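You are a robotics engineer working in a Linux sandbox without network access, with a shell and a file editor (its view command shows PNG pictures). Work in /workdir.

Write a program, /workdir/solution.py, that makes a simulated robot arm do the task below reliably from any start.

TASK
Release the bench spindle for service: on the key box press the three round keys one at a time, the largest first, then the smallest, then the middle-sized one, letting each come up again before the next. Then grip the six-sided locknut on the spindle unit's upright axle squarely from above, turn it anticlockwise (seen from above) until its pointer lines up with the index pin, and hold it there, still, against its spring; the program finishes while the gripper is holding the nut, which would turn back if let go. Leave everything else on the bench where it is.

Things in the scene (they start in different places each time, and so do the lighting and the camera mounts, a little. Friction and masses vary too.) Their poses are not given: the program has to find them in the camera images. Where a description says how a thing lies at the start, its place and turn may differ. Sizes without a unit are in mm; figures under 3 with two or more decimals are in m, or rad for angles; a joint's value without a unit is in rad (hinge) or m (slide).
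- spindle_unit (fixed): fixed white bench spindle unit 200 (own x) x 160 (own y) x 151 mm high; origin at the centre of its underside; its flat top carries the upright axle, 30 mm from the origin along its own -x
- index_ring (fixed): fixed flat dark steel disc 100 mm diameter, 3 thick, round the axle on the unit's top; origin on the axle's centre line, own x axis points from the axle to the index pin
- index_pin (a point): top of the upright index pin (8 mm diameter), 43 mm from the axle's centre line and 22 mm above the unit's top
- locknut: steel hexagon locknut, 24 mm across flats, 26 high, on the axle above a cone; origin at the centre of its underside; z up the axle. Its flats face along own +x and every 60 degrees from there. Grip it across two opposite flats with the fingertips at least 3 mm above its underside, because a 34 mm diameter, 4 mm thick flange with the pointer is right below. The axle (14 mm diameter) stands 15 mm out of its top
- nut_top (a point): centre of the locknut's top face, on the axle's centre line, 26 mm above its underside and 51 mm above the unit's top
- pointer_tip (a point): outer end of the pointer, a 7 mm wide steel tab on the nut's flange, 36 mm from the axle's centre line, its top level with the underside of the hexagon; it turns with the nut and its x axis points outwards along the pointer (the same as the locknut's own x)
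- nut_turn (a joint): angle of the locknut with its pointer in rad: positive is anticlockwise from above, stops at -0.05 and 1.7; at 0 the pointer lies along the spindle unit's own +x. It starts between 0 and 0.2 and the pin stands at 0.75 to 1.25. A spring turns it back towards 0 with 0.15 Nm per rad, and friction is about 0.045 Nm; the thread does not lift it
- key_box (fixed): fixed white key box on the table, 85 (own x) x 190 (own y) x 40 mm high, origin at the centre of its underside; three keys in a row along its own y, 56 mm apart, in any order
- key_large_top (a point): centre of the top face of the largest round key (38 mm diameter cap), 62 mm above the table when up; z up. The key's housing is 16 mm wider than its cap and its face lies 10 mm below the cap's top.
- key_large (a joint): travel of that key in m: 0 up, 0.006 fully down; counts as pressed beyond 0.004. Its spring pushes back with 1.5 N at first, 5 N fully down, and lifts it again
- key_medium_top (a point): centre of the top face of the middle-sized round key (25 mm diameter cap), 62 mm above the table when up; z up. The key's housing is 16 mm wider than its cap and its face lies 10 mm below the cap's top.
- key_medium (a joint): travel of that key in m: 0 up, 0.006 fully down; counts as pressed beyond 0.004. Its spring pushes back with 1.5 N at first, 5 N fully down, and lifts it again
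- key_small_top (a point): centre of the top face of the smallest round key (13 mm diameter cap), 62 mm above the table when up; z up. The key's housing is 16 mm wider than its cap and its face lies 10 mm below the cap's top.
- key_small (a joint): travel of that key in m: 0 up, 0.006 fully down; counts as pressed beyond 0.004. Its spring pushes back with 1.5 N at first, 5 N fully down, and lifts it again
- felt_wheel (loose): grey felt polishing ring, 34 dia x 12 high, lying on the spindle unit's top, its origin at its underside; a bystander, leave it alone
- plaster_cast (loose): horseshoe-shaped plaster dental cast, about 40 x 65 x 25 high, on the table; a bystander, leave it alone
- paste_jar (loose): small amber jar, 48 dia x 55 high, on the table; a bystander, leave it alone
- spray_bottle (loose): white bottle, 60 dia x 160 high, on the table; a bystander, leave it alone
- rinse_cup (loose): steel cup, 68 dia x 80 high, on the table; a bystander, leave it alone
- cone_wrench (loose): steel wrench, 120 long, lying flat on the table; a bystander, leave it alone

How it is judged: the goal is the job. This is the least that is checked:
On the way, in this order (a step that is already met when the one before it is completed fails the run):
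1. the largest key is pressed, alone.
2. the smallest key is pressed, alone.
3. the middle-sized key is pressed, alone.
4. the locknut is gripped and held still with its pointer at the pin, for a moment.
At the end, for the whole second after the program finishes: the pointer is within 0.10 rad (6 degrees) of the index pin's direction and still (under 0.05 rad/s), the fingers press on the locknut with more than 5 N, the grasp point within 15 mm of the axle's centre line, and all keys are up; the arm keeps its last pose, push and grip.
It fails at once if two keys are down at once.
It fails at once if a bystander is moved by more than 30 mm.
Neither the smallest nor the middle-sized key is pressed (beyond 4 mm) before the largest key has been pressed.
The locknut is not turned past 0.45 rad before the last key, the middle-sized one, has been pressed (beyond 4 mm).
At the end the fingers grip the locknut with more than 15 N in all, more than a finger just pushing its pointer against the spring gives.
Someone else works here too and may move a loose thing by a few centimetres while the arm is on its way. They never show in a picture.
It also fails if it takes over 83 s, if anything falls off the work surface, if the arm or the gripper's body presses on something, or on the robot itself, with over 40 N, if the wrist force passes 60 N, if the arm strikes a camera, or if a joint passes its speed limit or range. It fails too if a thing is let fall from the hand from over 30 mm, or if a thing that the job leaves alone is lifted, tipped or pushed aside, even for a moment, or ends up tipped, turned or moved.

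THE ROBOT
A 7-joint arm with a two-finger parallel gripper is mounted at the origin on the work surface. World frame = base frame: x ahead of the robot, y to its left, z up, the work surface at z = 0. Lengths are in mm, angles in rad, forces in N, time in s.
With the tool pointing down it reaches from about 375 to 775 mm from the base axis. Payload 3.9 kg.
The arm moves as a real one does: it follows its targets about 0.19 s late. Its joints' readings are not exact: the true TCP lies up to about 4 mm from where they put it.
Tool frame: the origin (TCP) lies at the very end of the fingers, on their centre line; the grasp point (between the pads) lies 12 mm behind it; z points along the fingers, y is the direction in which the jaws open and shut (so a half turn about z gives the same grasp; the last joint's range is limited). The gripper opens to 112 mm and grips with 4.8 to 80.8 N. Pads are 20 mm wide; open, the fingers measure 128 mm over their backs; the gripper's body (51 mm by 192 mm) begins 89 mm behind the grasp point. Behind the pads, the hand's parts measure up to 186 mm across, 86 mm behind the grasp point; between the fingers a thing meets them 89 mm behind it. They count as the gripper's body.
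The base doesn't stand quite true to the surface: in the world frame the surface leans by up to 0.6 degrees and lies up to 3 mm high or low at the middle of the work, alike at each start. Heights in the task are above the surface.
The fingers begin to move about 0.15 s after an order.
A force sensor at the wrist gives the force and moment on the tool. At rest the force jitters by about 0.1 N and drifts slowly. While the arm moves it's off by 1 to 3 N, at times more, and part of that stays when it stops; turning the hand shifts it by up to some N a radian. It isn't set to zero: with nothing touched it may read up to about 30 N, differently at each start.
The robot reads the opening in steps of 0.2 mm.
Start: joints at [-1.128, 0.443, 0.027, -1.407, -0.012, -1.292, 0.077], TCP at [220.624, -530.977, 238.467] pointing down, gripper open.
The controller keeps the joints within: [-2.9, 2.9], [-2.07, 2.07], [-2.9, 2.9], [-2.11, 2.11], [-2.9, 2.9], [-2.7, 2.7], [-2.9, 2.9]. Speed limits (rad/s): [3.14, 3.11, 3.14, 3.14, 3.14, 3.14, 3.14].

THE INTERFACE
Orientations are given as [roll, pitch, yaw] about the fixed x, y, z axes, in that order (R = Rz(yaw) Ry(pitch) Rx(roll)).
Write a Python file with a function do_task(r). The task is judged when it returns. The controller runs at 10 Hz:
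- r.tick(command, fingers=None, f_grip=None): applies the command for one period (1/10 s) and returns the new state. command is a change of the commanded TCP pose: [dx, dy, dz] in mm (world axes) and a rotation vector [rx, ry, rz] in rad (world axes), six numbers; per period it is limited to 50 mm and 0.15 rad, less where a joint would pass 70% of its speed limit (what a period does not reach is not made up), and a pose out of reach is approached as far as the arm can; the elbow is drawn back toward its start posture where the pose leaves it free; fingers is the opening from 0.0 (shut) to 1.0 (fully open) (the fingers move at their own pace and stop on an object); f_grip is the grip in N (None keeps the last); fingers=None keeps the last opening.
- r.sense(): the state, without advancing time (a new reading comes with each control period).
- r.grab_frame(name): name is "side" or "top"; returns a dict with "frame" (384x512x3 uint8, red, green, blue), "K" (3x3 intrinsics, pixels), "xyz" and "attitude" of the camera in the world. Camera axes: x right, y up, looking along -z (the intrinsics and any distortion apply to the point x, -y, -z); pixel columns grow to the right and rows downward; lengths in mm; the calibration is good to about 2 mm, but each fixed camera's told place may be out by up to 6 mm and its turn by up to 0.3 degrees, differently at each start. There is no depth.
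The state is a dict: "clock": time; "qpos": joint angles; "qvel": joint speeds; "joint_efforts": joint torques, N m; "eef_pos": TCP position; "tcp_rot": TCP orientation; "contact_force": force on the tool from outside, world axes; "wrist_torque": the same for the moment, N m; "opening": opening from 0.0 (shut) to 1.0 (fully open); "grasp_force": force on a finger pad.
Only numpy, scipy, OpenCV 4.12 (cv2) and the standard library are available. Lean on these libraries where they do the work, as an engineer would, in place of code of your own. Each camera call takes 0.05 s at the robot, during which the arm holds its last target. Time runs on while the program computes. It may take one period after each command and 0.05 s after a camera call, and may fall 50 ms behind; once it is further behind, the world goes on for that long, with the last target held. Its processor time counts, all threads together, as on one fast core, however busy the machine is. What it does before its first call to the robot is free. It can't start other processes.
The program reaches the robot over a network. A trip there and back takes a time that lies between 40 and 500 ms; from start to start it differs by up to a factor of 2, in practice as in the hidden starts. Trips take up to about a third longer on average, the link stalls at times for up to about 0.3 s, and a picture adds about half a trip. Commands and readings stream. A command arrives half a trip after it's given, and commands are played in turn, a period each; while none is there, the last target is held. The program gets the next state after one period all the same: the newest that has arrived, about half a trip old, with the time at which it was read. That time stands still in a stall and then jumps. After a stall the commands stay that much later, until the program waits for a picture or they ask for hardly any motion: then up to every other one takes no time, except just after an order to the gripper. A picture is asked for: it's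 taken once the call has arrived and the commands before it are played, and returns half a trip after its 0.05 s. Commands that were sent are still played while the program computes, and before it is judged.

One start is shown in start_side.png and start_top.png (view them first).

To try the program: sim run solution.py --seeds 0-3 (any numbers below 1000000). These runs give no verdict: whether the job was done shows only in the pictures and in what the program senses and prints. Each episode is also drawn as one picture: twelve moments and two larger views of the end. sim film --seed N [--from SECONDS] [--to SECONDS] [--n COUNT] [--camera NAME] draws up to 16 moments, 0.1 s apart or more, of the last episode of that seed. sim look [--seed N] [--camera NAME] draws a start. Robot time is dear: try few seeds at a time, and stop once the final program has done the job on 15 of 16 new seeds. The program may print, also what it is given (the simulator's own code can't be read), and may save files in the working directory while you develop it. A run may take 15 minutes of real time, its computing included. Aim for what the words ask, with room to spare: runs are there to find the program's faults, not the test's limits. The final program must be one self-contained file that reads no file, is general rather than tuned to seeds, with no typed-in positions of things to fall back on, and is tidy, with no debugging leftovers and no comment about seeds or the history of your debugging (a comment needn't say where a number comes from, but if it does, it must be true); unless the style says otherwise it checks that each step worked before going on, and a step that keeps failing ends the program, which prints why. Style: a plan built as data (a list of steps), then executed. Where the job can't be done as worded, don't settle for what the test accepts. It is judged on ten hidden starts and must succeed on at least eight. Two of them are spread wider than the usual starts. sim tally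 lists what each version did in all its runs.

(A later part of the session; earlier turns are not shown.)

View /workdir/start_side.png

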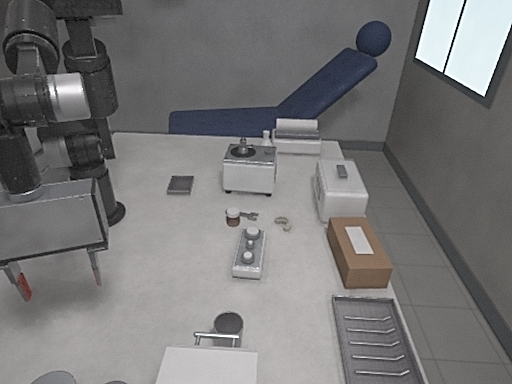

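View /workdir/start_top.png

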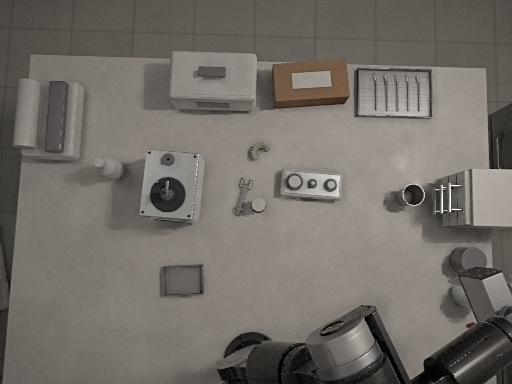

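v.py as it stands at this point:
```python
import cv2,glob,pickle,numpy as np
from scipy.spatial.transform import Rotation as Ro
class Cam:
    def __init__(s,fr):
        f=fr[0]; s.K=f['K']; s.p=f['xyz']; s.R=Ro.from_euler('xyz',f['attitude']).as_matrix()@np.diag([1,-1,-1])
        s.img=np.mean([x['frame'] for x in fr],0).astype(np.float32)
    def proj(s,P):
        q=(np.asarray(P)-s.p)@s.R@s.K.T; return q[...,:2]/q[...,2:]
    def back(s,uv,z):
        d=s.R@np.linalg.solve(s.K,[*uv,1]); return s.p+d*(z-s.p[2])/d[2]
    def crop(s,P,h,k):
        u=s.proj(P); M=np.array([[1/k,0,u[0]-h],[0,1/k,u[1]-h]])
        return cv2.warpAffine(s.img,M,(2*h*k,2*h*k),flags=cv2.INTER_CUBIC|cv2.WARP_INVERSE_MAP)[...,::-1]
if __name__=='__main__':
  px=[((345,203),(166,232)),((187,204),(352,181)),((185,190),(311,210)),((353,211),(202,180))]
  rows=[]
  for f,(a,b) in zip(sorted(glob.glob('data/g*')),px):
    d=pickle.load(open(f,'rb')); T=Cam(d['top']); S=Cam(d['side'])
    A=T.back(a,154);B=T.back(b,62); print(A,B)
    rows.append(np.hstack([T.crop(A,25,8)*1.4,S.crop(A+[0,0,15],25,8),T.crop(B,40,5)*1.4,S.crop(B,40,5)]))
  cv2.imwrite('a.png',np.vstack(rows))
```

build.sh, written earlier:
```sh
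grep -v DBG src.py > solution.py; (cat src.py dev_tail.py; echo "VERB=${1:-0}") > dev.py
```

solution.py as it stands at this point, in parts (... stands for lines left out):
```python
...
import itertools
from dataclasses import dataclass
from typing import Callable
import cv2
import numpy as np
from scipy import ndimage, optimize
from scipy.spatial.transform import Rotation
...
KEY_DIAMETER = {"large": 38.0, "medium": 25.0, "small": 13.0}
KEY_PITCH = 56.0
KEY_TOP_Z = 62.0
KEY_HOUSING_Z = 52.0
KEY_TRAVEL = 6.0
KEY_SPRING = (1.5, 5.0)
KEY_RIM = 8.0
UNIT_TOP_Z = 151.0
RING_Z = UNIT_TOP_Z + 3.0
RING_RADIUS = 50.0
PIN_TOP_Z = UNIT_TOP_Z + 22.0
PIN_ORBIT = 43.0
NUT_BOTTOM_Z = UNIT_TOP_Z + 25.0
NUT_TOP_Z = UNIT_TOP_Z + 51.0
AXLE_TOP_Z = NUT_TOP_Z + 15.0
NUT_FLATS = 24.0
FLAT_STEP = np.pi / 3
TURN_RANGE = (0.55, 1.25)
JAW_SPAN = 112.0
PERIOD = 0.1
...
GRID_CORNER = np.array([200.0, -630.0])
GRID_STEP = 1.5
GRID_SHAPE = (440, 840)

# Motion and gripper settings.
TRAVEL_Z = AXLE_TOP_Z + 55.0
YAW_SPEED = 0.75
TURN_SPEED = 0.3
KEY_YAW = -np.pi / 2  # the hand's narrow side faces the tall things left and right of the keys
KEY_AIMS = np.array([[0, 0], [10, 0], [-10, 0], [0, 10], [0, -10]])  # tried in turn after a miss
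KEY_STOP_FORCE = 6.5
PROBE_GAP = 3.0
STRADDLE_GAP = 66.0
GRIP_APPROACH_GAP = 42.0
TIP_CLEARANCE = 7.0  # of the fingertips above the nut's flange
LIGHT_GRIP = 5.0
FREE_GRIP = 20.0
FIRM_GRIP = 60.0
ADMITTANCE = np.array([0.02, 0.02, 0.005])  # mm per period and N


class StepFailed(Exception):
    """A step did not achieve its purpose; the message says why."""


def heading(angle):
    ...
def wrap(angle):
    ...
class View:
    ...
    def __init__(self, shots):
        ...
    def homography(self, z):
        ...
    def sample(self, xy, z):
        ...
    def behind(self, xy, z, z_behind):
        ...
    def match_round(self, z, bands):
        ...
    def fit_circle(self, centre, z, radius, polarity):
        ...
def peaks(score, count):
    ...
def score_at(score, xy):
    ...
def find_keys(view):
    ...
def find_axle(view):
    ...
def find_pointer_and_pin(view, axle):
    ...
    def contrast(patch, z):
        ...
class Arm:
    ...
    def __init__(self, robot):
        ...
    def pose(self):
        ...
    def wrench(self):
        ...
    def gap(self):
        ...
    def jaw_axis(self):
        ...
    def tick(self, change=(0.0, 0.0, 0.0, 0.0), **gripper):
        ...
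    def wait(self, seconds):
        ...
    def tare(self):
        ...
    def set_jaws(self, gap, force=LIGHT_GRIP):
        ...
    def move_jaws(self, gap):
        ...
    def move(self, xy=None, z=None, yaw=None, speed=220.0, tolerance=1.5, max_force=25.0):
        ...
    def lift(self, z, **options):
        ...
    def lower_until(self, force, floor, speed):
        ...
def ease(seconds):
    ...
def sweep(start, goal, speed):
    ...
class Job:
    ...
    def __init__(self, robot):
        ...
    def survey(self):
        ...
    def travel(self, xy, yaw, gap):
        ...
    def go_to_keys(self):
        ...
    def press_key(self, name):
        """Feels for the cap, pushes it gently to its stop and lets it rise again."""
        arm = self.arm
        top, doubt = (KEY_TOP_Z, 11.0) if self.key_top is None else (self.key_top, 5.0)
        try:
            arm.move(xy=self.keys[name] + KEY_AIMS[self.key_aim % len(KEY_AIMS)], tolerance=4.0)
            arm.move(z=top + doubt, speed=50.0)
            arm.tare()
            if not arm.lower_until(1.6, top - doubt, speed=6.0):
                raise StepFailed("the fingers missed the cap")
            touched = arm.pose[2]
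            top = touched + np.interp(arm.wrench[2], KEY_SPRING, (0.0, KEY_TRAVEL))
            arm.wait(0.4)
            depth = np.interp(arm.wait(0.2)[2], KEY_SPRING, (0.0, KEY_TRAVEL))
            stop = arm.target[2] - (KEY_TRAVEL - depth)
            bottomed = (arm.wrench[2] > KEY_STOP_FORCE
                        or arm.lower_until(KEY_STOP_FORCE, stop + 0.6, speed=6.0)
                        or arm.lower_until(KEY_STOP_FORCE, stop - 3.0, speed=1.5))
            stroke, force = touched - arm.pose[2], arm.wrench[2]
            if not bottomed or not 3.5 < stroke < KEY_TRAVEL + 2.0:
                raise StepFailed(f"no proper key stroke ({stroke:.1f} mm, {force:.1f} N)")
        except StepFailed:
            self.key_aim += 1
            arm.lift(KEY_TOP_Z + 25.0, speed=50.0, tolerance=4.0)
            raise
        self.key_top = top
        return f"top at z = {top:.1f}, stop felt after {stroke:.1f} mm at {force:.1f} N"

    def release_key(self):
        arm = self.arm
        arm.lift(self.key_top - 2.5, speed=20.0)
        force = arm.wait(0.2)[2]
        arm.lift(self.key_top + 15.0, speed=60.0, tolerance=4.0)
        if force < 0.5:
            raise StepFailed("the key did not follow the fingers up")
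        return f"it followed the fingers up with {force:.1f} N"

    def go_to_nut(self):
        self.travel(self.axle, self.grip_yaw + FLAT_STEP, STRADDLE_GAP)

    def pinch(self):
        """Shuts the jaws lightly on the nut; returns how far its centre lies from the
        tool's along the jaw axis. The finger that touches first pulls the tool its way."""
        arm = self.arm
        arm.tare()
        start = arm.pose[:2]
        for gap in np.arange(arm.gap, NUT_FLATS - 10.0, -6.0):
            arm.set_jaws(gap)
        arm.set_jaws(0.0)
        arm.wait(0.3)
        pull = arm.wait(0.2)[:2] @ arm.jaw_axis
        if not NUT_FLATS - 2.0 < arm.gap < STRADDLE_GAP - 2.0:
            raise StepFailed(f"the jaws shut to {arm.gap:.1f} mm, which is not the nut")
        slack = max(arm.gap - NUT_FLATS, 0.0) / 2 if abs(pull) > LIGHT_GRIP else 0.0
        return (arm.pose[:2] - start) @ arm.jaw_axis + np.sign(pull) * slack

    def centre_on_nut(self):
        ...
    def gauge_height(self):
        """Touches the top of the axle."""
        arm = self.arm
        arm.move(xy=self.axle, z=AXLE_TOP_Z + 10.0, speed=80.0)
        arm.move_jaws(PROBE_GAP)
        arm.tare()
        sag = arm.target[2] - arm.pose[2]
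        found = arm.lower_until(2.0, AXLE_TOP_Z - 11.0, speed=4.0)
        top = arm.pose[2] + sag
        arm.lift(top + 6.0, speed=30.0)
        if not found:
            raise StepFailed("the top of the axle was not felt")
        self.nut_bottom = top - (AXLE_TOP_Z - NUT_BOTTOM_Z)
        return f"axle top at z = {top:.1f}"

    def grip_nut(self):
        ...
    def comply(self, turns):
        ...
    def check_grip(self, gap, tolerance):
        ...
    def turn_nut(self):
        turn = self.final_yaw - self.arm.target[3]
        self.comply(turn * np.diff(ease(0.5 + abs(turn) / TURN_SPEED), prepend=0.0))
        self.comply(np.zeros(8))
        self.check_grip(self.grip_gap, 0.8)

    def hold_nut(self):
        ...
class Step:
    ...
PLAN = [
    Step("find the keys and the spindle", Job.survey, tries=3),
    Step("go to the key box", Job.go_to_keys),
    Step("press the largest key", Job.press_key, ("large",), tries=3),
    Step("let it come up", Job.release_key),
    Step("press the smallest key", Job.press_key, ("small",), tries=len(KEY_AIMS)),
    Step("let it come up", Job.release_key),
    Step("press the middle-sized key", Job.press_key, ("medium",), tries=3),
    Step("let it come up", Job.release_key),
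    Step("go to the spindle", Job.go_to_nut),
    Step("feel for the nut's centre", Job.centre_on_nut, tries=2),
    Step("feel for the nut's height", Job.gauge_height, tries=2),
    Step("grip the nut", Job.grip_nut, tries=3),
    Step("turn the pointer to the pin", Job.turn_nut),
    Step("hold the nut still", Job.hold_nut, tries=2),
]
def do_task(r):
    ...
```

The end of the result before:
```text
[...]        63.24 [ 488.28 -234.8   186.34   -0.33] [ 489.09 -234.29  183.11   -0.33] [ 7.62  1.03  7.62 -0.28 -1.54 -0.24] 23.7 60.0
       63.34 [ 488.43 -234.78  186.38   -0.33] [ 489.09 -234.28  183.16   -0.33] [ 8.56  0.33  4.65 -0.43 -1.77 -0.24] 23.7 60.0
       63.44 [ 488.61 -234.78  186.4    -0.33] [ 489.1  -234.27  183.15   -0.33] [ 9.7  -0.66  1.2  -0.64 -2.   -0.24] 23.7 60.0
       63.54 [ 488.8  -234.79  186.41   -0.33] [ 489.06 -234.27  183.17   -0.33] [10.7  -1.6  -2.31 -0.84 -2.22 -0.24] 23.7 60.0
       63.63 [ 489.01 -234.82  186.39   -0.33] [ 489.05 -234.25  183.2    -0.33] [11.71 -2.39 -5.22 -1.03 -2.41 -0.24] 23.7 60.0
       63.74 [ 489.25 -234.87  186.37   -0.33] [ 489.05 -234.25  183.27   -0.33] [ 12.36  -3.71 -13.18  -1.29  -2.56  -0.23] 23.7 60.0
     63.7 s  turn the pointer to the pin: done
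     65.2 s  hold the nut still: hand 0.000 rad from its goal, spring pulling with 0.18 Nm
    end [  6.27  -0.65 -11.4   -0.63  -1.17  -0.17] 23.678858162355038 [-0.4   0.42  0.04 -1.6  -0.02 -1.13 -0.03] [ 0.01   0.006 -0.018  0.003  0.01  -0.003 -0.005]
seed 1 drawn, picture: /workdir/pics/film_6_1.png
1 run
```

```bash
cd /workdir; (cat dev.py; echo "ADMITTANCE=ADMITTANCE*0; PLAN=PLAN[:1]+PLAN[8:]") > exp.py; sim run exp.py --seeds 1-2 | awk '!/^       [0-9]/ || NR%3==0'
cat > ends.py <<'E'
from v import *
import os,sys,solution as S
T=[]
for f in sorted(glob.glob('data/end*'),key=os.path.getmtime)[-int(sys.argv[1]):]:
    d=pickle.load(open(f,'rb')); v=S.View(d['first']); a=S.find_axle(v); P=np.r_[a,175]
    T.append(np.hstack([Cam(d['first']).crop(P,22,6)*1.5,Cam(d['top']).crop(P,22,6)*1.7,Cam(d['side']).crop(P,22,6)*1.3]))
T+=[T[0]*0]*(len(T)%2)
cv2.imwrite('a.png',np.vstack([np.hstack(T[i:i+2]) for i in range(0,len(T),2)]).clip(0,255).astype('uint8'))
E
python3 ends.py 2
```

View /workdir/a.png

```text
seed 1: ran (29.26 s, 0.38 s of it while the program computed)
  peaks (forces smoothed over 0.04 s; joint_speed as a share of its limit): {'wrist_N': 35.84, 'joint_speed': 0.33}
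  printed:
      0.3 s  find the keys and the spindle: axle at [ 481.5 -227.9], pointer at 0.375 rad, pin at 1.239 rad
      4.4 s  go to the spindle: done
      pinch gap 24.4 pull -9.7 defl -4.34 [ 0.42 -9.82 -5.43 -2.21 -0.12 -0.05]
      pinch gap 31.3 pull 10.0 defl 1.81 [ 9.8   2.16 -4.37  0.43 -2.13 -0.  ]
     13.9 s  feel for the nut's centre: axle felt at [ 487.  -233.3]
     20.1 s  feel for the nut's height: axle top at z = 216.5
      pinch gap 23.9 pull 5.7 defl 2.19 [ 5.33  1.56  0.75  0.33 -1.24  0.  ]
       25.12 [ 489.04 -232.47  182.48   -1.2 ] [ 489.13 -232.61  182.49   -1.2 ] [ 1.15 -1.76  8.93 -0.42 -0.34  0.01] 23.7 60.0
       25.43 [ 489.04 -232.47  182.48   -1.2 ] [ 489.14 -232.6   182.5    -1.2 ] [ 1.23 -1.63  9.09 -0.41 -0.34  0.01] 23.7 60.0
       25.73 [ 489.04 -232.47  182.48   -1.2 ] [ 489.12 -232.62  182.5    -1.2 ] [ 1.35 -1.65  9.12 -0.41 -0.34  0.01] 23.7 60.0
     25.7 s  grip the nut: 2.2 mm off centre, 23.7 mm across, 60 N
       25.93 [ 489.04 -232.47  182.48   -1.19] [ 489.12 -232.62  182.5    -1.2 ] [ 1.57 -1.68  9.02 -0.4  -0.33  0.  ] 23.7 60.0
       26.23 [ 489.04 -232.47  182.48   -1.17] [ 489.15 -232.61  182.51   -1.2 ] [ 1.26 -1.75  9.07 -0.41 -0.34  0.01] 23.7 60.0
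       26.52 [ 489.04 -232.47  182.48   -1.12] [ 489.12 -232.61  182.51   -1.18] [ 0.61 -2.22  9.   -0.45 -0.21 -0.04] 23.7 60.0
       26.80 [ 489.04 -232.47  182.48   -1.03] [ 489.08 -232.65  182.46   -1.13] [-4.78 -2.95 13.44 -0.51  0.89 -0.08] 23.7 60.0
       27.12 [ 489.04 -232.47  182.48   -0.9 ] [ 488.95 -232.78  182.3    -1.04] [-9.23  1.11 36.77  0.34  1.89 -0.09] 23.7 60.0
    turn the pointer to the pin: try 1 of 1 failed: the grip strains against the axle
    Stopped: could not turn the pointer to the pin.
    end [-9.23  1.11 36.77  0.34  1.89 -0.09] 23.678858162355038 [-0.38  0.42  0.01 -1.59 -0.   -1.13  0.67] [-0.035 -0.003  0.046 -0.002 -0.022 -0.011 -0.279]
seed 2: ran (36.22 s, 0.38 s of it while the program computed)
  peaks (forces smoothed over 0.04 s; joint_speed as a share of its limit): {'wrist_N': 35.2, 'joint_speed': 0.33}
  printed:
      0.3 s  find the keys and the spindle: axle at [487.2 208.6], pointer at -0.157 rad, pin at 0.681 rad
      6.4 s  go to the spindle: done
      pinch gap 32.4 pull 10.2 defl 1.39 [-10.45  -0.76   7.56  -0.2    2.43   0.01]
      pinch gap 23.9 pull 6.0 defl 0.46 [-1.69  5.79  0.5   1.19  0.24 -0.02]
     16.1 s  feel for the nut's centre: axle felt at [481.8 210. ]
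     22.9 s  feel for the nut's height: axle top at z = 214.8
      pinch gap 24.2 pull 4.5 defl 2.06 [-1.77  4.13  6.16  0.95  0.35 -0.04]
       27.78 [481.03 211.93 180.81   0.37] [481.16 211.49 181.41   0.37] [ 0.72 -0.94 -1.12 -0.15 -0.16 -0.05] 23.7 60.0
       28.08 [481.03 211.93 180.81   0.37] [481.19 211.47 181.4    0.37] [ 0.33 -0.27 -1.48 -0.02 -0.07 -0.06] 23.7 60.0
       28.36 [481.03 211.93 180.81   0.37] [481.18 211.47 181.41   0.37] [-0.05  0.14 -1.73  0.09 -0.02 -0.06] 23.7 60.0
     28.4 s  grip the nut: 2.1 mm off centre, 23.7 mm across, 60 N
       28.58 [481.03 211.93 180.81   0.37] [481.19 211.48 181.35   0.37] [-1.44  0.36  5.75  0.17  0.37 -0.06] 23.7 60.0
       28.88 [481.03 211.93 180.81   0.39] [481.23 211.46 181.39   0.37] [-1.65  0.45  5.53  0.17  0.38 -0.06] 23.7 60.0
       29.19 [481.03 211.93 180.81   0.45] [481.18 211.53 181.37   0.39] [-2.97 -2.75  6.05 -0.42  0.74 -0.07] 23.7 60.0
       29.48 [481.03 211.93 180.81   0.54] [481.2  211.54 181.28   0.44] [-3.54 -6.95 16.78 -1.35  0.94 -0.08] 23.7 60.0
       29.79 [481.03 211.93 180.81   0.67] [481.25 211.49 181.17   0.53] [-7.6  -6.97 33.28 -1.39  1.7  -0.12] 23.7 60.0
       30.08 [481.03 211.93 180.81   0.81] [481.25 211.41 181.16   0.65] [-5.73 -6.87 31.55 -1.33  1.33 -0.12] 23.7 60.0
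       30.38 [481.03 211.93 180.81   0.95] [481.28 211.38 181.19   0.79] [-4.68 -6.54 30.75 -1.33  1.09 -0.14] 23.7 60.0
       30.63 [481.03 211.93 180.81   1.06] [481.32 211.32 181.2    0.91] [-4.61 -6.13 30.75 -1.32  0.91 -0.16] 23.7 60.0
       30.98 [481.03 211.93 180.81   1.15] [481.36 211.27 181.19   1.04] [-3.66 -6.3  30.31 -1.33  0.74 -0.18] 23.7 60.0
       31.28 [481.03 211.93 180.81   1.19] [481.37 211.26 181.2    1.11] [-3.01 -5.78 29.68 -1.34  0.68 -0.19] 23.7 60.0
       31.59 [481.03 211.93 180.81   1.2 ] [481.41 211.25 181.22   1.18] [-2.87 -5.94 29.3  -1.36  0.59 -0.19] 23.7 60.0
       31.88 [481.03 211.93 180.81   1.2 ] [481.43 211.22 181.21   1.2 ] [-3.42 -3.13 29.24 -0.84  0.73 -0.2 ] 23.7 60.0
       32.17 [481.03 211.93 180.81   1.2 ] [481.4  211.2  181.26   1.21] [-2.03  0.5  21.76 -0.01  0.39 -0.21] 23.7 60.0
       32.48 [481.03 211.93 180.81   1.2 ] [481.4  211.19 181.33   1.21] [ 1.18  1.03 12.46  0.13 -0.29 -0.2 ] 23.7 60.0
     32.5 s  turn the pointer to the pin: done
     34.0 s  hold the nut still: hand 0.003 rad from its goal, spring pulling with 0.13 Nm
    end [ 3.42  1.43  9.12  0.18 -0.73 -0.11] 23.678858162355038 [ 0.47  0.39  0.02 -1.65 -0.01 -1.1  -0.71] [ 0.011  0.002 -0.016  0.002  0.004  0.002 -0.007]
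seed 1 drawn, picture: /workdir/pics/film_8_1.png
seed 2 drawn, picture: /workdir/pics/film_8_2.png
2 run
```

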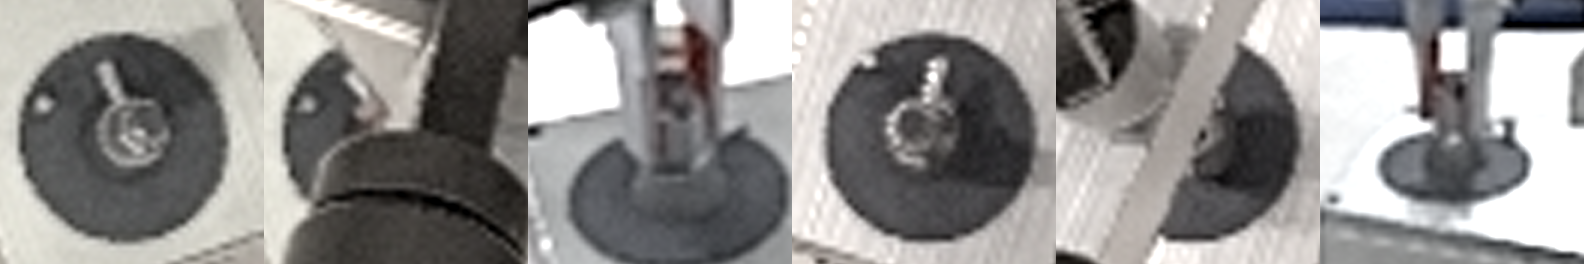

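```bash
cd /workdir; python3 - <<'E'
s=open('src.py').read()
def rep(a,b):
    global s
    assert s.count(a)==1,a
    s=s.replace(a,b)
rep("        start = arm.pose[:2]\n","")
s=s.replace("(arm.pose[:2] - start)","(arm.pose[:2] - self.axle)")
rep('''lies from the
        tool's along the jaw axis. The finger that touches first pulls the tool its way."""''','''lies from the estimate,
        along the jaw axis. The finger that touches first pulls the tool towards the nut."""''')
rep("        sag = arm.target[2] - arm.pose[2]\n","")
rep("arm.pose[2] + sag","arm.pose[2]")
rep("TURN_SPEED = 0.3","TURN_SPEED = 0.15")
rep("[0.02, 0.02, 0.005]","[0.025, 0.025, 0.012]")
rep("""        self.comply(turn * np.diff(ease(0.5 + abs(turn) / TURN_SPEED), prepend=0.0))
""","""        periods = int(abs(turn) / (TURN_SPEED * PERIOD)) + 1
        self.comply(np.convolve(np.full(periods, turn / periods), np.ones(5) / 5))
""")
rep("> 35.0","> 45.0")
rep("PROBE_GAP = 3.0","PROBE_GAP = 5.0")
rep("3.5 < stroke","3.0 < stroke")
rep("pushes it gently to its stop and lets it rise again.","then pushes it gently to its stop.")
a=s.index("    def release_key");b=s.index("    def go_to_nut")
s=s[:a]+'''    def release_key(self):
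        """Backs off the key, checking that it keeps touching the fingers as they rise."""
        arm = self.arm
        bottom, fresh = arm.pose[2], True
        while arm.wrench[2] > 0.7 and arm.target[2] < self.key_top + 8.0:
            fresh = arm.tick((0.0, 0.0, 1.2 * fresh, 0.0))
        rise = arm.pose[2] - bottom
        arm.lift(self.key_top + 15.0, speed=60.0, tolerance=6.0)
        if rise < KEY_TRAVEL / 2:
            raise StepFailed("the key did not follow the fingers up")
        return f"the fingers came free after rising {rise:.1f} mm"

'''+s[b:]
open('src.py','w').write(s)
E
sh build.sh 1; sim run dev.py --seeds 2-3 | awk '!/^       [0-9]/ || NR%4==0'; python3 ends.py 2
```

View /workdir/a.png

```text
seed 2: ran (23.03 s, 0.33 s of it while the program computed)
  peaks (forces smoothed over 0.04 s; joint_speed as a share of its limit): {'wrist_N': 9.06, 'joint_speed': 0.35}
  printed:
      0.3 s  find the keys and the spindle: axle at [487.2 208.6], pointer at -0.157 rad, pin at 0.681 rad
      5.8 s  go to the key box: done
     11.6 s  press the largest key: top at z = 63.7, stop felt after 5.5 mm at 7.2 N
     13.6 s  let it come up: the fingers came free after rising 7.3 mm
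     18.9 s  press the smallest key: top at z = 62.4, stop felt after 4.7 mm at 8.6 N
    let it come up: try 1 of 1 failed: the key did not follow the fingers up
    Stopped: could not let it come up.
    end [ 0.24 -0.09 -0.25 -0.01 -0.    0.01] 4.972560214094558 [-0.51  0.7   0.04 -1.43 -0.03 -1.02  1.11] [ 0.    -0.019  0.     0.011  0.001 -0.022 -0.   ]
seed 3: ran (67.38 s, 0.42 s of it while the program computed)
  peaks (forces smoothed over 0.04 s; joint_speed as a share of its limit): {'wrist_N': 36.72, 'joint_speed': 0.56}
  printed:
      0.3 s  find the keys and the spindle: axle at [ 461.7 -232.1], pointer at 0.244 rad, pin at 1.030 rad
      9.4 s  go to the key box: done
     15.4 s  press the largest key: top at z = 61.0, stop felt after 4.5 mm at 7.1 N
     17.3 s  let it come up: the fingers came free after rising 5.5 mm
     22.6 s  press the smallest key: top at z = 61.7, stop felt after 5.9 mm at 6.9 N
     24.6 s  let it come up: the fingers came free after rising 7.8 mm
     30.1 s  press the middle-sized key: top at z = 61.3, stop felt after 4.4 mm at 6.7 N
     32.0 s  let it come up: the fingers came free after rising 4.7 mm
     36.0 s  go to the spindle: done
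      pinch gap 28.4 pull 9.8 defl 3.75 [-2.08 10.74  8.87  2.6   0.52  0.01]
      pinch gap 23.9 pull -2.4 defl -0.93 [-2.32 -0.77  0.33 -0.3   0.5  -0.06]
     45.7 s  feel for the nut's centre: axle felt at [ 462.3 -226.1]
     52.0 s  feel for the nut's height: axle top at z = 217.5
      pinch gap 23.9 pull -1.2 defl -0.02 [-1.32 -0.17  0.42 -0.02  0.17 -0.04]
       56.91 [ 462.25 -226.1   183.51   -1.33] [ 462.25 -226.05  183.48   -1.33] [-0.15 -0.1   0.09 -0.02 -0.09  0.02] 23.7 60.0
       57.31 [ 462.24 -226.1   183.51   -1.33] [ 462.26 -226.06  183.49   -1.33] [-0.12 -0.04  0.22 -0.02 -0.08  0.02] 23.7 60.0
     57.3 s  grip the nut: -0.0 mm off centre, 23.7 mm across, 60 N
       57.60 [ 462.24 -226.1   183.52   -1.31] [ 462.26 -226.07  183.5    -1.33] [-0.26  0.17  0.18 -0.01 -0.09 -0.06] 23.7 60.0
       58.01 [ 462.24 -226.1   183.59   -1.25] [ 462.27 -226.01  183.42   -1.3 ] [-1.27 -3.76  6.88 -0.85  0.24 -0.07] 23.7 60.0
       58.41 [ 461.74 -226.26  184.35   -1.19] [ 462.31 -226.07  183.27   -1.24] [-9.51  1.87 29.82  0.38  2.03 -0.08] 23.7 60.0
       58.80 [ 460.85 -226.08  185.83   -1.13] [ 462.27 -226.03  183.33   -1.19] [-4.54 -0.16 21.9  -0.19  0.94 -0.09] 23.7 60.0
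       59.20 [ 460.69 -226.31  186.6    -1.07] [ 462.23 -226.03  183.42   -1.13] [ 1.41 -4.49  8.91 -1.06 -0.46 -0.09] 23.7 60.0
       59.60 [ 460.83 -226.75  186.97   -1.02] [ 462.22 -226.03  183.42   -1.07] [ 0.2  -3.33  7.41 -0.84 -0.18 -0.11] 23.7 60.0
       60.00 [ 460.73 -226.96  187.35   -0.96] [ 462.26 -226.09  183.44   -1.01] [-2.28 -1.44  7.59 -0.4   0.38 -0.12] 23.7 60.0
       60.40 [ 460.51 -227.07  187.67   -0.9 ] [ 462.29 -226.08  183.48   -0.95] [-1.94 -1.23  4.72 -0.42  0.27 -0.14] 23.7 60.0
       60.81 [ 460.69 -227.35  187.47   -0.84] [ 462.22 -226.03  183.64   -0.89] [  7.29  -5.07 -16.6   -1.37  -1.76  -0.14] 23.7 60.0
       61.21 [ 461.32 -227.78  186.76   -0.78] [ 462.24 -226.1   183.57   -0.83] [ 3.01 -1.9  -9.95 -0.62 -0.81 -0.16] 23.7 60.0
       61.61 [ 461.75 -227.92  185.99   -0.72] [ 462.24 -226.13  183.64   -0.77] [  4.51  -0.44 -18.34  -0.35  -1.06  -0.17] 23.7 60.0
       62.01 [ 462.2  -227.86  185.16   -0.66] [ 462.23 -226.17  183.62   -0.71] [  4.72   1.59 -15.64   0.08  -1.16  -0.17] 23.7 60.0
       62.41 [ 462.66 -227.66  184.23   -0.6 ] [ 462.25 -226.17  183.65   -0.65] [  2.78   3.8  -18.94   0.56  -0.85  -0.2 ] 23.7 60.0
       62.81 [ 462.92 -227.24  183.44   -0.55] [ 462.27 -226.18  183.62   -0.59] [  2.53   4.78 -11.81   0.79  -0.71  -0.2 ] 23.7 60.0
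       63.21 [ 463.34 -226.89  182.73   -0.54] [ 462.23 -226.17  183.62   -0.55] [  4.79   2.89 -15.49   0.36  -1.32  -0.2 ] 23.7 60.0
       63.61 [ 463.83 -226.59  181.98   -0.54] [ 462.22 -226.19  183.64   -0.54] [  5.84   5.02 -16.87   0.83  -1.56  -0.21] 23.7 60.0
     63.8 s  turn the pointer to the pin: done
     65.3 s  hold the nut still: hand 0.003 rad from its goal, spring pulling with 0.16 Nm
    end [ 10.54   1.59 -23.65   0.24  -2.58  -0.19] 23.678858162355038 [-0.38  0.37  0.01 -1.68 -0.   -1.1   0.16] [ 0.01   0.001 -0.01  -0.     0.003  0.001 -0.004]
seed 2 drawn, picture: /workdir/pics/film_10_2.png
seed 3 drawn, picture: /workdir/pics/film_10_3.png
2 run
```

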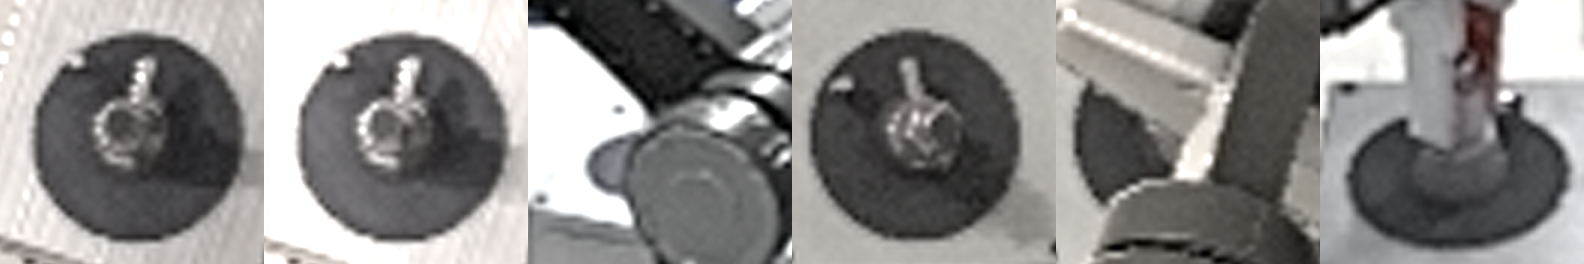

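```bash
cd /workdir; sh build.sh 0; cat > logtail.py <<'E'
_t=Arm.tick; LOG=[]
def _tick(self,*a,**k):
    f=_t(self,*a,**k); s=self.state
    LOG.append(np.r_[s['clock'],self.target,self.pose,self.wrench,self.gap,s['grasp_force'],s['joint_efforts'],s['qpos']]); return f
Arm.tick=_tick
_d2=do_task
def do_task(r):
    _d2(r); np.save('/workdir/data/log.npy',LOG)
E
(sed 's/if rise < KEY_TRAVEL \/ 2/if rise < -9/' dev.py; cat logtail.py) > exp.py; sim run exp.py --seeds 2
cat > pl.py <<'E'
import numpy as np,sys
np.set_printoptions(suppress=True,linewidth=200)
L=np.load('data/log.npy');a,b,n=map(float,sys.argv[1:])
if a<0:a+=L[-1,0];b+=L[-1,0]
for l in L[(L[:,0]>a)&(L[:,0]<b)][::int(n)]: print('%.1f z%.1f y%.2f'%(l[0],l[7],l[8]),(l[1:4]-l[5:8]).round(1),l[9:12].round(1),l[15:17].round(1),l[17:21].round(1),l[24:28].round(4))
E
python3 pl.py 15.5 20.5 1; echo; python3 pl.py -14 0 3
```

```text
seed 2: ran (68.38 s, 0.33 s of it while the program computed)
  peaks (forces smoothed over 0.04 s; joint_speed as a share of its limit): {'wrist_N': 40.37, 'joint_speed': 0.35}
  printed:
      0.3 s  find the keys and the spindle: axle at [487.2 208.6], pointer at -0.157 rad, pin at 0.681 rad
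      5.8 s  go to the key box: done
     11.6 s  press the largest key: top at z = 63.7, stop felt after 5.5 mm at 7.2 N
     13.6 s  let it come up: the fingers came free after rising 7.3 mm
     18.9 s  press the smallest key: top at z = 62.4, stop felt after 4.7 mm at 8.6 N
     20.9 s  let it come up: the fingers came free after rising 2.3 mm
     26.7 s  press the middle-sized key: top at z = 63.8, stop felt after 5.6 mm at 9.3 N
     28.7 s  let it come up: the fingers came free after rising 7.1 mm
     34.9 s  go to the spindle: done
      pinch gap 32.2 pull 10.0 defl 2.05 [-10.15  -0.33   6.98  -0.14   2.42   0.01]
      pinch gap 23.9 pull 5.6 defl 1.78 [-2.54  5.28  1.24  1.09  0.53  0.01]
     45.4 s  feel for the nut's centre: axle felt at [481.5 211.6]
     52.5 s  feel for the nut's height: axle top at z = 216.0
      pinch gap 23.9 pull 0.8 defl 0.01 [ 0.45  1.06  2.55  0.11 -0.09 -0.01]
     58.0 s  grip the nut: 0.0 mm off centre, 23.7 mm across, 60 N
     64.8 s  turn the pointer to the pin: done
     66.3 s  hold the nut still: hand 0.003 rad from its goal, spring pulling with 0.14 Nm
    end [  0.5    5.37 -35.79   0.94   0.06  -0.12] 23.678858162355038 [ 0.48  0.39  0.01 -1.65 -0.01 -1.1  -0.71] [ 0.01   0.002 -0.01  -0.003  0.006  0.008 -0.005]
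seed 2 drawn, picture: /workdir/pics/film_11_2.png
1 run
15.5 z70.0 y-1.57 [-0.3  0.4 -1.3] [0.3 0.  0.1] [5. 0.] [ -8.8 -25.7  -8.1   5.6] [-0.5129  0.7038  0.0435 -1.4361]
15.6 z69.6 y-1.57 [-0.2  0.4 -0.9] [0.3 0.2 0.2] [5. 0.] [ -8.6 -25.4  -8.1   5.5] [-0.5129  0.7044  0.0434 -1.4362]
15.7 z69.5 y-1.57 [-0.1  0.4 -0.8] [0.5 0.  0.4] [5. 0.] [ -8.4 -25.3  -8.1   5.5] [-0.5129  0.7046  0.0434 -1.4362]
15.8 z69.4 y-1.57 [-0.1  0.5 -1.3] [ 0.  -0.  -0.1] [5. 0.] [ -8.2 -25.3  -8.1   5.6] [-0.5129  0.7047  0.0434 -1.4362]
15.9 z69.4 y-1.57 [-0.   0.5 -1.9] [-0.   0.1 -0.1] [5. 0.] [ -7.9 -25.2  -8.1   5.6] [-0.5129  0.7048  0.0433 -1.4362]
16.0 z69.2 y-1.57 [-0.   0.5 -2.4] [-0.1 -0.1  0. ] [5. 0.] [ -7.6 -24.9  -8.1   5.2] [-0.5129  0.705   0.0433 -1.4362]
16.1 z69.0 y-1.57 [-0.3  0.7 -2.7] [-0.1 -0.  -0.3] [5. 0.] [ -7.3 -25.   -8.1   4.4] [-0.5129  0.7054  0.0432 -1.4362]
16.2 z68.2 y-1.57 [ 0.   0.5 -2.6] [ 0.4 -0.4 -0.1] [5. 0.] [ -6.9 -25.2  -8.1   5.7] [-0.5129  0.7061  0.0432 -1.4371]
16.3 z67.5 y-1.57 [ 0.1  0.5 -2.5] [ 0.2 -0.4 -0.2] [5. 0.] [ -6.4 -25.2  -8.1   5.5] [-0.5129  0.7069  0.0431 -1.4377]
16.4 z67.0 y-1.57 [ 0.1  0.6 -2.5] [ 0.3 -0.2 -0.5] [5. 0.] [ -6.  -25.2  -8.1   5.5] [-0.5129  0.7076  0.043  -1.438 ]
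16.5 z66.4 y-1.57 [ 0.1  0.6 -2.5] [ 0.2 -0.3 -0.4] [5. 0.] [ -5.5 -25.2  -8.1   5.5] [-0.5129  0.7083  0.043  -1.4385]
16.6 z65.9 y-1.57 [ 0.1  0.6 -2.6] [-0.1  0.1 -0.3] [5. 0.] [ -5.  -25.2  -8.1   5.5] [-0.5129  0.709   0.0429 -1.4389]
16.7 z65.3 y-1.57 [ 0.1  0.6 -2.6] [ 0.1 -0.4 -0.4] [5. 0.] [ -4.4 -25.3  -8.1   5.5] [-0.5129  0.7097  0.0428 -1.4393]
16.8 z64.9 y-1.57 [ 0.1  0.7 -2.8] [ 0.1 -0.5 -0.6] [5. 0.] [ -4.  -25.2  -8.1   5.4] [-0.5129  0.7101  0.0428 -1.4396]
16.8 z64.9 y-1.57 [ 0.1  0.7 -3.4] [ 0.1 -0.5 -0.6] [5. 0.] [ -4.  -25.2  -8.1   5.4] [-0.5129  0.7101  0.0428 -1.4396]
17.0 z63.6 y-1.57 [ 0.1  0.7 -2.1] [ 0.2 -0.2  0.5] [5.  0.7] [ -2.3 -24.6  -8.1   5.1] [-0.5129  0.7118  0.0426 -1.4405]
17.1 z63.1 y-1.57 [ 0.1  0.7 -2.2] [-0.2  0.2  1. ] [5.  0.8] [ -1.6 -24.3  -8.2   5.1] [-0.5129  0.7123  0.0425 -1.441 ]
17.2 z62.6 y-1.57 [ 0.1  0.8 -2.3] [-0.2  0.5  1.4] [5. 1.] [ -0.8 -24.5  -8.3   5.1] [-0.5129  0.7129  0.0425 -1.4413]
17.3 z62.2 y-1.57 [ 0.1  0.7 -2.5] [-0.2  0.8  1.6] [5.  1.1] [ -0.1 -24.   -8.4   5. ] [-0.5129  0.7134  0.0425 -1.4416]
17.4 z61.8 y-1.57 [ 0.1  0.8 -2.1] [-0.2  0.7  1.8] [5.  1.2] [  0.8 -23.9  -8.4   4.9] [-0.5129  0.7139  0.0424 -1.4419]
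17.5 z61.2 y-1.57 [ 0.1  0.8 -1.5] [0.2 1.1 2.2] [5.  1.4] [  1.7 -23.9  -8.6   4.9] [-0.5129  0.7147  0.0424 -1.4424]
17.6 z60.7 y-1.57 [ 0.1  0.8 -1. ] [0.2 0.9 2.4] [5.  1.5] [  2.5 -24.1  -8.6   4.9] [-0.5129  0.7152  0.0423 -1.4427]
17.7 z60.5 y-1.57 [ 0.1  0.8 -0.8] [0.1 1.2 2.6] [5.  1.6] [  3.3 -23.9  -8.8   4.8] [-0.5129  0.7155  0.0423 -1.4428]
17.8 z60.4 y-1.57 [ 0.1  0.8 -0.7] [0.4 1.5 2.6] [5.  1.6] [  4.3 -23.7  -8.8   4.8] [-0.5129  0.7156  0.0423 -1.4429]
17.9 z60.4 y-1.57 [ 0.1  0.8 -0.7] [0.4 1.6 2.7] [5.  1.6] [  5.3 -23.7  -9.    4.8] [-0.5129  0.7156  0.0423 -1.4429]
18.0 z60.4 y-1.57 [ 0.1  0.8 -1.3] [0.3 1.2 2.9] [5.  1.6] [  6.1 -23.6  -8.6   4.7] [-0.5129  0.7156  0.042  -1.443 ]
18.1 z60.3 y-1.57 [ 0.1  0.8 -1.8] [0.3 1.3 2.9] [5.  1.6] [  7.1 -23.6  -8.7   4.7] [-0.5129  0.7157  0.042  -1.4429]
18.2 z60.3 y-1.57 [ 0.1  0.8 -2.4] [0.3 1.4 3. ] [5.  1.6] [  8.1 -23.2  -8.8   4.3] [-0.5129  0.7158  0.042  -1.4429]
18.3 z59.9 y-1.57 [ 0.1  0.8 -2.6] [0.5 1.4 3.1] [5.  1.8] [  9.2 -23.2  -8.9   4.4] [-0.5128  0.7163  0.042  -1.4431]
18.4 z59.4 y-1.57 [ 0.1  0.8 -2.7] [0.  1.2 3.6] [5.  1.9] [ 10.1 -23.2  -9.1   4.6] [-0.5129  0.7169  0.042  -1.4437]
18.5 z58.8 y-1.57 [ 0.1  0.8 -2.7] [0.1 1.1 3.5] [5.  2.1] [ 11.3 -23.   -9.3   4.4] [-0.5129  0.7176  0.042  -1.4441]
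18.6 z58.2 y-1.57 [ 0.1  0.8 -2.1] [-0.1  0.8  3.9] [5.  2.2] [  9.4 -22.9  -7.9   4.3] [-0.5124  0.7183  0.0414 -1.4445]
18.7 z57.7 y-1.57 [ 0.1  0.7 -1.6] [-0.3 -0.1  4.3] [5.  2.4] [  9.7 -22.7  -7.5   4.2] [-0.5119  0.719   0.041  -1.4449]
18.8 z57.5 y-1.57 [ 0.1  0.7 -1.4] [-0.9  0.4  8.6] [5.  4.4] [  9.8 -20.7  -7.4   3.6] [-0.5117  0.7193  0.0409 -1.4449]
18.9 z57.6 y-1.57 [ 0.   0.8 -1.5] [-1.3  0.5  8.6] [5.  4.4] [  9.8 -20.3  -7.4   3.4] [-0.5117  0.7192  0.0408 -1.4449]
19.0 z57.5 y-1.57 [ 0.   0.8 -0.2] [-1.2  0.8  8.5] [5.  4.4] [  9.8 -20.3  -7.4   3.3] [-0.5117  0.7192  0.0408 -1.4449]
19.0 z57.5 y-1.57 [0.  0.8 1. ] [-1.2  0.8  8.5] [5.  4.4] [  9.8 -20.3  -7.4   3.3] [-0.5117  0.7192  0.0408 -1.4449]
19.2 z57.5 y-1.57 [0.  0.7 0.9] [-1.3  0.7  8.4] [5.  4.4] [  9.8 -20.3  -7.4   3.3] [-0.5116  0.7192  0.0407 -1.4449]
19.3 z57.5 y-1.57 [0.  0.7 2.1] [-1.4  0.7  8.4] [5.  4.4] [  9.8 -23.   -7.3   4. ] [-0.5116  0.7192  0.0407 -1.445 ]
19.4 z57.5 y-1.57 [0.  0.7 3.3] [-1.5  0.8  8.5] [5.  4.4] [  9.7 -27.1  -7.3   5.1] [-0.5116  0.7192  0.0407 -1.4449]
19.5 z57.6 y-1.57 [0.  0.7 4.5] [-1.4  1.   8.4] [5.  4.4] [  9.6 -32.1  -7.2   6.6] [-0.5116  0.7192  0.0408 -1.4449]
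19.6 z57.5 y-1.57 [0.  0.7 5.8] [-1.3  0.7  8.5] [5.  4.4] [  9.5 -36.4  -7.1   8. ] [-0.5116  0.7193  0.0407 -1.4449]
19.7 z57.6 y-1.57 [0.1 0.7 6.9] [ 0.4 -0.5  7.7] [5. 4.] [  9.4 -41.2  -7.    9.5] [-0.5116  0.7192  0.0408 -1.4449]
19.8 z57.6 y-1.57 [0.2 0.7 8.1] [ 2.2 -1.4  6.9] [5.  3.7] [  9.3 -45.9  -6.9  11. ] [-0.5116  0.7192  0.0408 -1.4448]
19.9 z57.6 y-1.57 [0.3 0.6 9.3] [ 4.  -2.6  6. ] [5.  3.3] [  9.2 -50.6  -6.7  12.6] [-0.5116  0.7192  0.0408 -1.4448]
20.0 z57.8 y-1.57 [ 0.3  0.6 10.3] [ 4.7 -2.9  4.5] [5.  2.4] [  9.1 -55.3  -6.6  12.3] [-0.5116  0.7192  0.0407 -1.4441]
20.1 z58.3 y-1.57 [ 0.6  0.5 11. ] [ 4.6 -2.3  3.7] [5.  2.2] [  9.  -55.7  -6.5  12.7] [-0.5116  0.7188  0.0408 -1.4433]
20.2 z59.9 y-1.57 [ 1.4  0.1 10.6] [ 4.  -1.   2.5] [5.  1.8] [  8.6 -58.1  -5.6  14. ] [-0.5116  0.7169  0.0408 -1.4423]
20.3 z63.0 y-1.57 [ 2.1 -0.2  7.9] [ 2.1 -1.2  1.3] [5.  0.9] [  8.2 -57.   -4.6  15.3] [-0.5116  0.7129  0.0408 -1.4405]
20.4 z65.8 y-1.57 [ 2.7 -0.4  6.9] [-0.2 -0.1 -0.6] [5. 0.] [  7.6 -58.1  -3.4  17.6] [-0.5116  0.7091  0.0408 -1.4393]

52.4 z219.4 y0.37 [0.4 0.6 2.6] [ 0.1 -0.1 -0.5] [5. 0.] [ -9.5 -46.2   4.5  18.5] [ 0.5032  0.3674 -0.0223 -1.5763]
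52.7 z222.3 y0.37 [-0.1  0.5 -0.2] [-0.2  0.1 -0.2] [5. 0.] [ -9.5 -44.7   4.5  18.5] [ 0.5029  0.363  -0.0218 -1.5748]
53.0 z222.6 y0.37 [-0.1  0.4 -0.6] [-0.1 -0.2 -0.2] [32.  0.] [ -9.5 -44.9   4.5  18.5] [ 0.5026  0.3624 -0.0214 -1.5746]
53.3 z222.7 y0.37 [-0.1  0.4 -0.8] [-0.1 -0.1 -0. ] [41.9  0. ] [ -9.5 -44.9   4.5  18.5] [ 0.5023  0.3623 -0.0211 -1.5746]
53.6 z222.7 y0.37 [-0.1  0.3 -7.6] [-0.1  0.  -0.2] [41.9  0. ] [ -9.4 -41.1   4.5  14.8] [ 0.5021  0.3623 -0.0208 -1.5746]
53.9 z218.9 y0.37 [ -1.3  -0.2 -19.7] [-0.   0.2  0.4] [41.9  0. ] [-7.3 -7.9  2.7  6. ] [ 0.5022  0.3626 -0.0208 -1.5846]
54.2 z200.1 y0.37 [ -0.5   0.3 -14.7] [-0.4  0.1 -0.6] [41.9  0. ] [ -2.  -13.9  -2.5   6.3] [ 0.5022  0.3806 -0.0208 -1.611 ]
54.5 z186.3 y0.37 [-0.5  0.6 -4.3] [-0.4  0.4 -0.3] [41.9  0. ] [  5.2 -15.1  -8.3   6.5] [ 0.5021  0.3941 -0.021  -1.63  ]
54.8 z183.0 y0.36 [-0.7  1.5 -0.9] [-0.2  0.   0.1] [41.9  0. ] [ 11.2 -14.4  -7.4   6.3] [ 0.5022  0.3973 -0.0239 -1.635 ]
55.1 z182.7 y0.37 [-0.2  0.5 -0.7] [-0.3  0.1  0.2] [41.9  0. ] [  9.7 -14.2  -7.5   6.3] [ 0.5045  0.3976 -0.0244 -1.6354]
55.4 z182.7 y0.37 [-0.1  0.3 -0.6] [0.1 0.1 0.2] [41.9  0. ] [  9.9 -14.2  -7.5   6.3] [ 0.5049  0.3976 -0.0246 -1.6353]
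55.7 z182.7 y0.37 [-0.1  0.3 -0.6] [0.  0.1 0.3] [27.7  0. ] [  9.8 -14.2  -7.5   6.3] [ 0.505   0.3977 -0.0246 -1.6354]
56.0 z182.7 y0.37 [ 0.   0.  -0.6] [0.3 0.9 2.6] [23.9  5. ] [  9.3 -14.   -7.6   6.3] [ 0.5051  0.3976 -0.0247 -1.6353]
56.3 z182.6 y0.37 [ 0.   0.  -0.6] [0.5 1.  2.4] [23.9  5. ] [  9.1 -13.8  -7.7   6.3] [ 0.5051  0.3977 -0.0247 -1.6353]
56.6 z182.7 y0.37 [ 0.   0.  -0.6] [0.5 1.  2.3] [23.9  5. ] [  9.  -13.6  -7.9   6.3] [ 0.5051  0.3977 -0.0247 -1.6353]
56.9 z182.6 y0.37 [ 0.   0.  -0.6] [0.4 1.1 2.5] [23.9  5. ] [  9.1 -13.3  -8.5   6.4] [ 0.5051  0.3977 -0.0246 -1.6353]
57.2 z182.7 y0.37 [ 0.   0.1 -0.6] [-0.2  2.7  2.1] [23.7 60.6] [  9.2 -13.   -8.6   6.4] [ 0.5052  0.3977 -0.0249 -1.6353]
57.5 z182.7 y0.37 [ 0.   0.3 -0.5] [-0.2  2.7  2.1] [23.7 60. ] [  9.5 -12.6  -8.7   6.5] [ 0.5052  0.3977 -0.0249 -1.6353]
57.8 z182.7 y0.37 [-0.   0.5 -0.5] [-0.1  3.   2.2] [23.7 60. ] [ 10.8 -12.   -8.8   7.4] [ 0.5051  0.3976 -0.0249 -1.6353]
58.1 z182.7 y0.37 [ 0.1  0.6 -0.4] [2.  0.8 0.1] [23.7 60. ] [ 10.  -11.2  -7.2   8.9] [ 0.5058  0.3977 -0.0254 -1.6353]
58.4 z182.6 y0.37 [ 0.2  0.7 -0.3] [0.  1.7 7.2] [23.7 60. ] [  6.4 -12.   -3.4  10.3] [ 0.5059  0.3979 -0.0253 -1.6352]
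58.7 z182.6 y0.40 [ 0.2  0.9 -0.1] [-2.3  2.1  6.9] [23.7 60. ] [ -4.8 -16.    4.    9. ] [ 0.5059  0.3978 -0.0248 -1.6353]
59.0 z182.6 y0.44 [-0.1  0.7  0.3] [-4.1 -3.7 10.8] [23.7 60. ] [ -8.8 -21.5   6.2   7. ] [ 0.5039  0.3978 -0.0191 -1.6353]
59.3 z182.5 y0.49 [-0.5  0.5  0.9] [-6.6 -3.6 21.8] [23.7 60. ] [ -9.1 -29.    6.4   3.7] [ 0.4989  0.3977 -0.0122 -1.6352]
59.6 z182.5 y0.53 [-1.   0.2  1.8] [-4.7 -3.1 21.9] [23.7 60. ] [ -9.2 -34.5   6.4   1.9] [ 0.4945  0.3971 -0.0061 -1.6356]
59.9 z182.6 y0.58 [-1.2  0.   2.4] [ 0.7 -1.3 13. ] [23.7 60. ] [ -8.8 -39.    5.9   2.1] [ 0.4905  0.3957 -0.0006 -1.6371]
60.2 z182.6 y0.62 [-1.1  0.   2.7] [ 2.3 -0.6  8.1] [23.7 60. ] [ -8.7 -41.3   5.7   2.7] [ 0.4867  0.3946  0.0043 -1.6383]
60.5 z182.6 y0.67 [-0.9 -0.   3. ] [ 1.  -0.8  7.1] [23.7 60. ] [ -8.7 -41.9   5.7   3.6] [ 0.4833  0.3939  0.0087 -1.639 ]
60.8 z182.6 y0.71 [-0.9 -0.1  3.2] [ 0.1 -1.2  6.8] [23.7 60. ] [ -8.8 -42.4   5.7   4.3] [ 0.4803  0.3932  0.0126 -1.6397]
61.1 z182.7 y0.76 [-0.9 -0.2  3.4] [-0.1 -1.7  5.1] [23.7 60. ] [ -8.8 -43.    5.6   4.9] [ 0.4776  0.3926  0.0161 -1.6403]
61.4 z182.8 y0.80 [-0.6 -0.3  3.3] [ 10.1   1.2 -14.5] [23.7 60. ] [ -7.4 -52.4   4.7   6.4] [ 0.4719  0.3903  0.0228 -1.6428]
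61.7 z182.8 y0.85 [ 0.1 -0.2  2.8] [  6.5   1.4 -11.1] [23.7 60. ] [ -8.7 -51.    4.8   6.8] [ 0.4689  0.39    0.0259 -1.6431]
62.0 z182.9 y0.89 [ 0.4 -0.1  2.3] [  7.9   1.6 -20.3] [23.7 60. ] [ -8.1 -55.4   4.3   9.4] [ 0.4652  0.389   0.0303 -1.6439]
62.3 z182.9 y0.94 [ 0.8 -0.   1.7] [  4.9   1.2 -22.5] [23.7 60. ] [ -9.  -57.4   4.4  11.2] [ 0.4625  0.3886  0.0333 -1.6443]
62.6 z182.9 y0.98 [1.2 0.1 0.8] [  2.4   1.6 -22.3] [23.7 60. ] [ -9.5 -59.1   3.9  12.4] [ 0.4598  0.3881  0.0363 -1.6446]
62.9 z183.0 y1.03 [ 1.3  0.3 -0.3] [  0.8   2.4 -32.4] [23.7 60. ] [-10.1 -63.2   3.   14.9] [ 0.4577  0.3876  0.0389 -1.6449]
63.2 z182.9 y1.07 [ 1.4  0.5 -1.4] [ -1.2   3.5 -29.7] [23.7 60. ] [-11.2 -61.9   2.2  15.7] [ 0.4565  0.3875  0.0406 -1.6452]
63.5 z182.9 y1.12 [ 1.2  0.8 -2.3] [ -3.6   3.7 -20.2] [23.7 60. ] [-12.1 -57.    1.9  13.9] [ 0.4557  0.3874  0.042  -1.6455]
63.8 z182.8 y1.16 [ 0.9  1.  -2.9] [ -6.2   3.1 -11.5] [23.7 60. ] [-12.1 -55.2   2.3  12. ] [ 0.4553  0.3873  0.0431 -1.6459]
64.1 z182.8 y1.19 [ 0.4  1.2 -3.3] [ -6.6   3.  -10.3] [23.7 60. ] [ -6.2 -51.7  -0.7  11.8] [ 0.4554  0.3866  0.0432 -1.6469]
64.4 z182.8 y1.21 [-0.1  1.5 -3.6] [-7.3  2.5 -7.5] [23.7 60. ] [  6.9 -48.9 -10.6  11.4] [ 0.4554  0.3866  0.0431 -1.6471]
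64.7 z182.8 y1.21 [-0.7  1.8 -3.9] [-8.4  6.1 -9.6] [23.7 60. ] [  5.9 -46.6 -11.8  11.8] [ 0.4597  0.3866  0.0385 -1.6474]
65.0 z182.8 y1.21 [-0.9  2.  -4.1] [ -6.4   4.8 -11.6] [23.7 60. ] [  6.8 -44.7 -10.9  11.8] [ 0.4649  0.3866  0.0322 -1.6478]
65.3 z182.8 y1.21 [-0.9  2.  -4.1] [ -4.7   4.8 -17.9] [23.7 60. ] [  7.1 -41.6 -10.9  13.3] [ 0.4691  0.3867  0.0267 -1.648 ]
65.6 z182.9 y1.21 [-0.9  1.9 -4.1] [ -3.1   4.9 -23.6] [23.7 60. ] [  7.4 -38.8 -11.   14.9] [ 0.4724  0.3867  0.0221 -1.6481]
65.9 z182.9 y1.21 [-0.9  1.9 -4.2] [ -1.4   5.1 -29.3] [23.7 60. ] [  7.6 -36.2 -11.2  16.4] [ 0.4755  0.3868  0.0179 -1.6481]
66.2 z182.9 y1.21 [-0.9  1.9 -4.2] [  0.1   5.3 -34.4] [23.7 60. ] [  7.7 -34.  -11.3  17.8] [ 0.4782  0.3869  0.0142 -1.6482]
```

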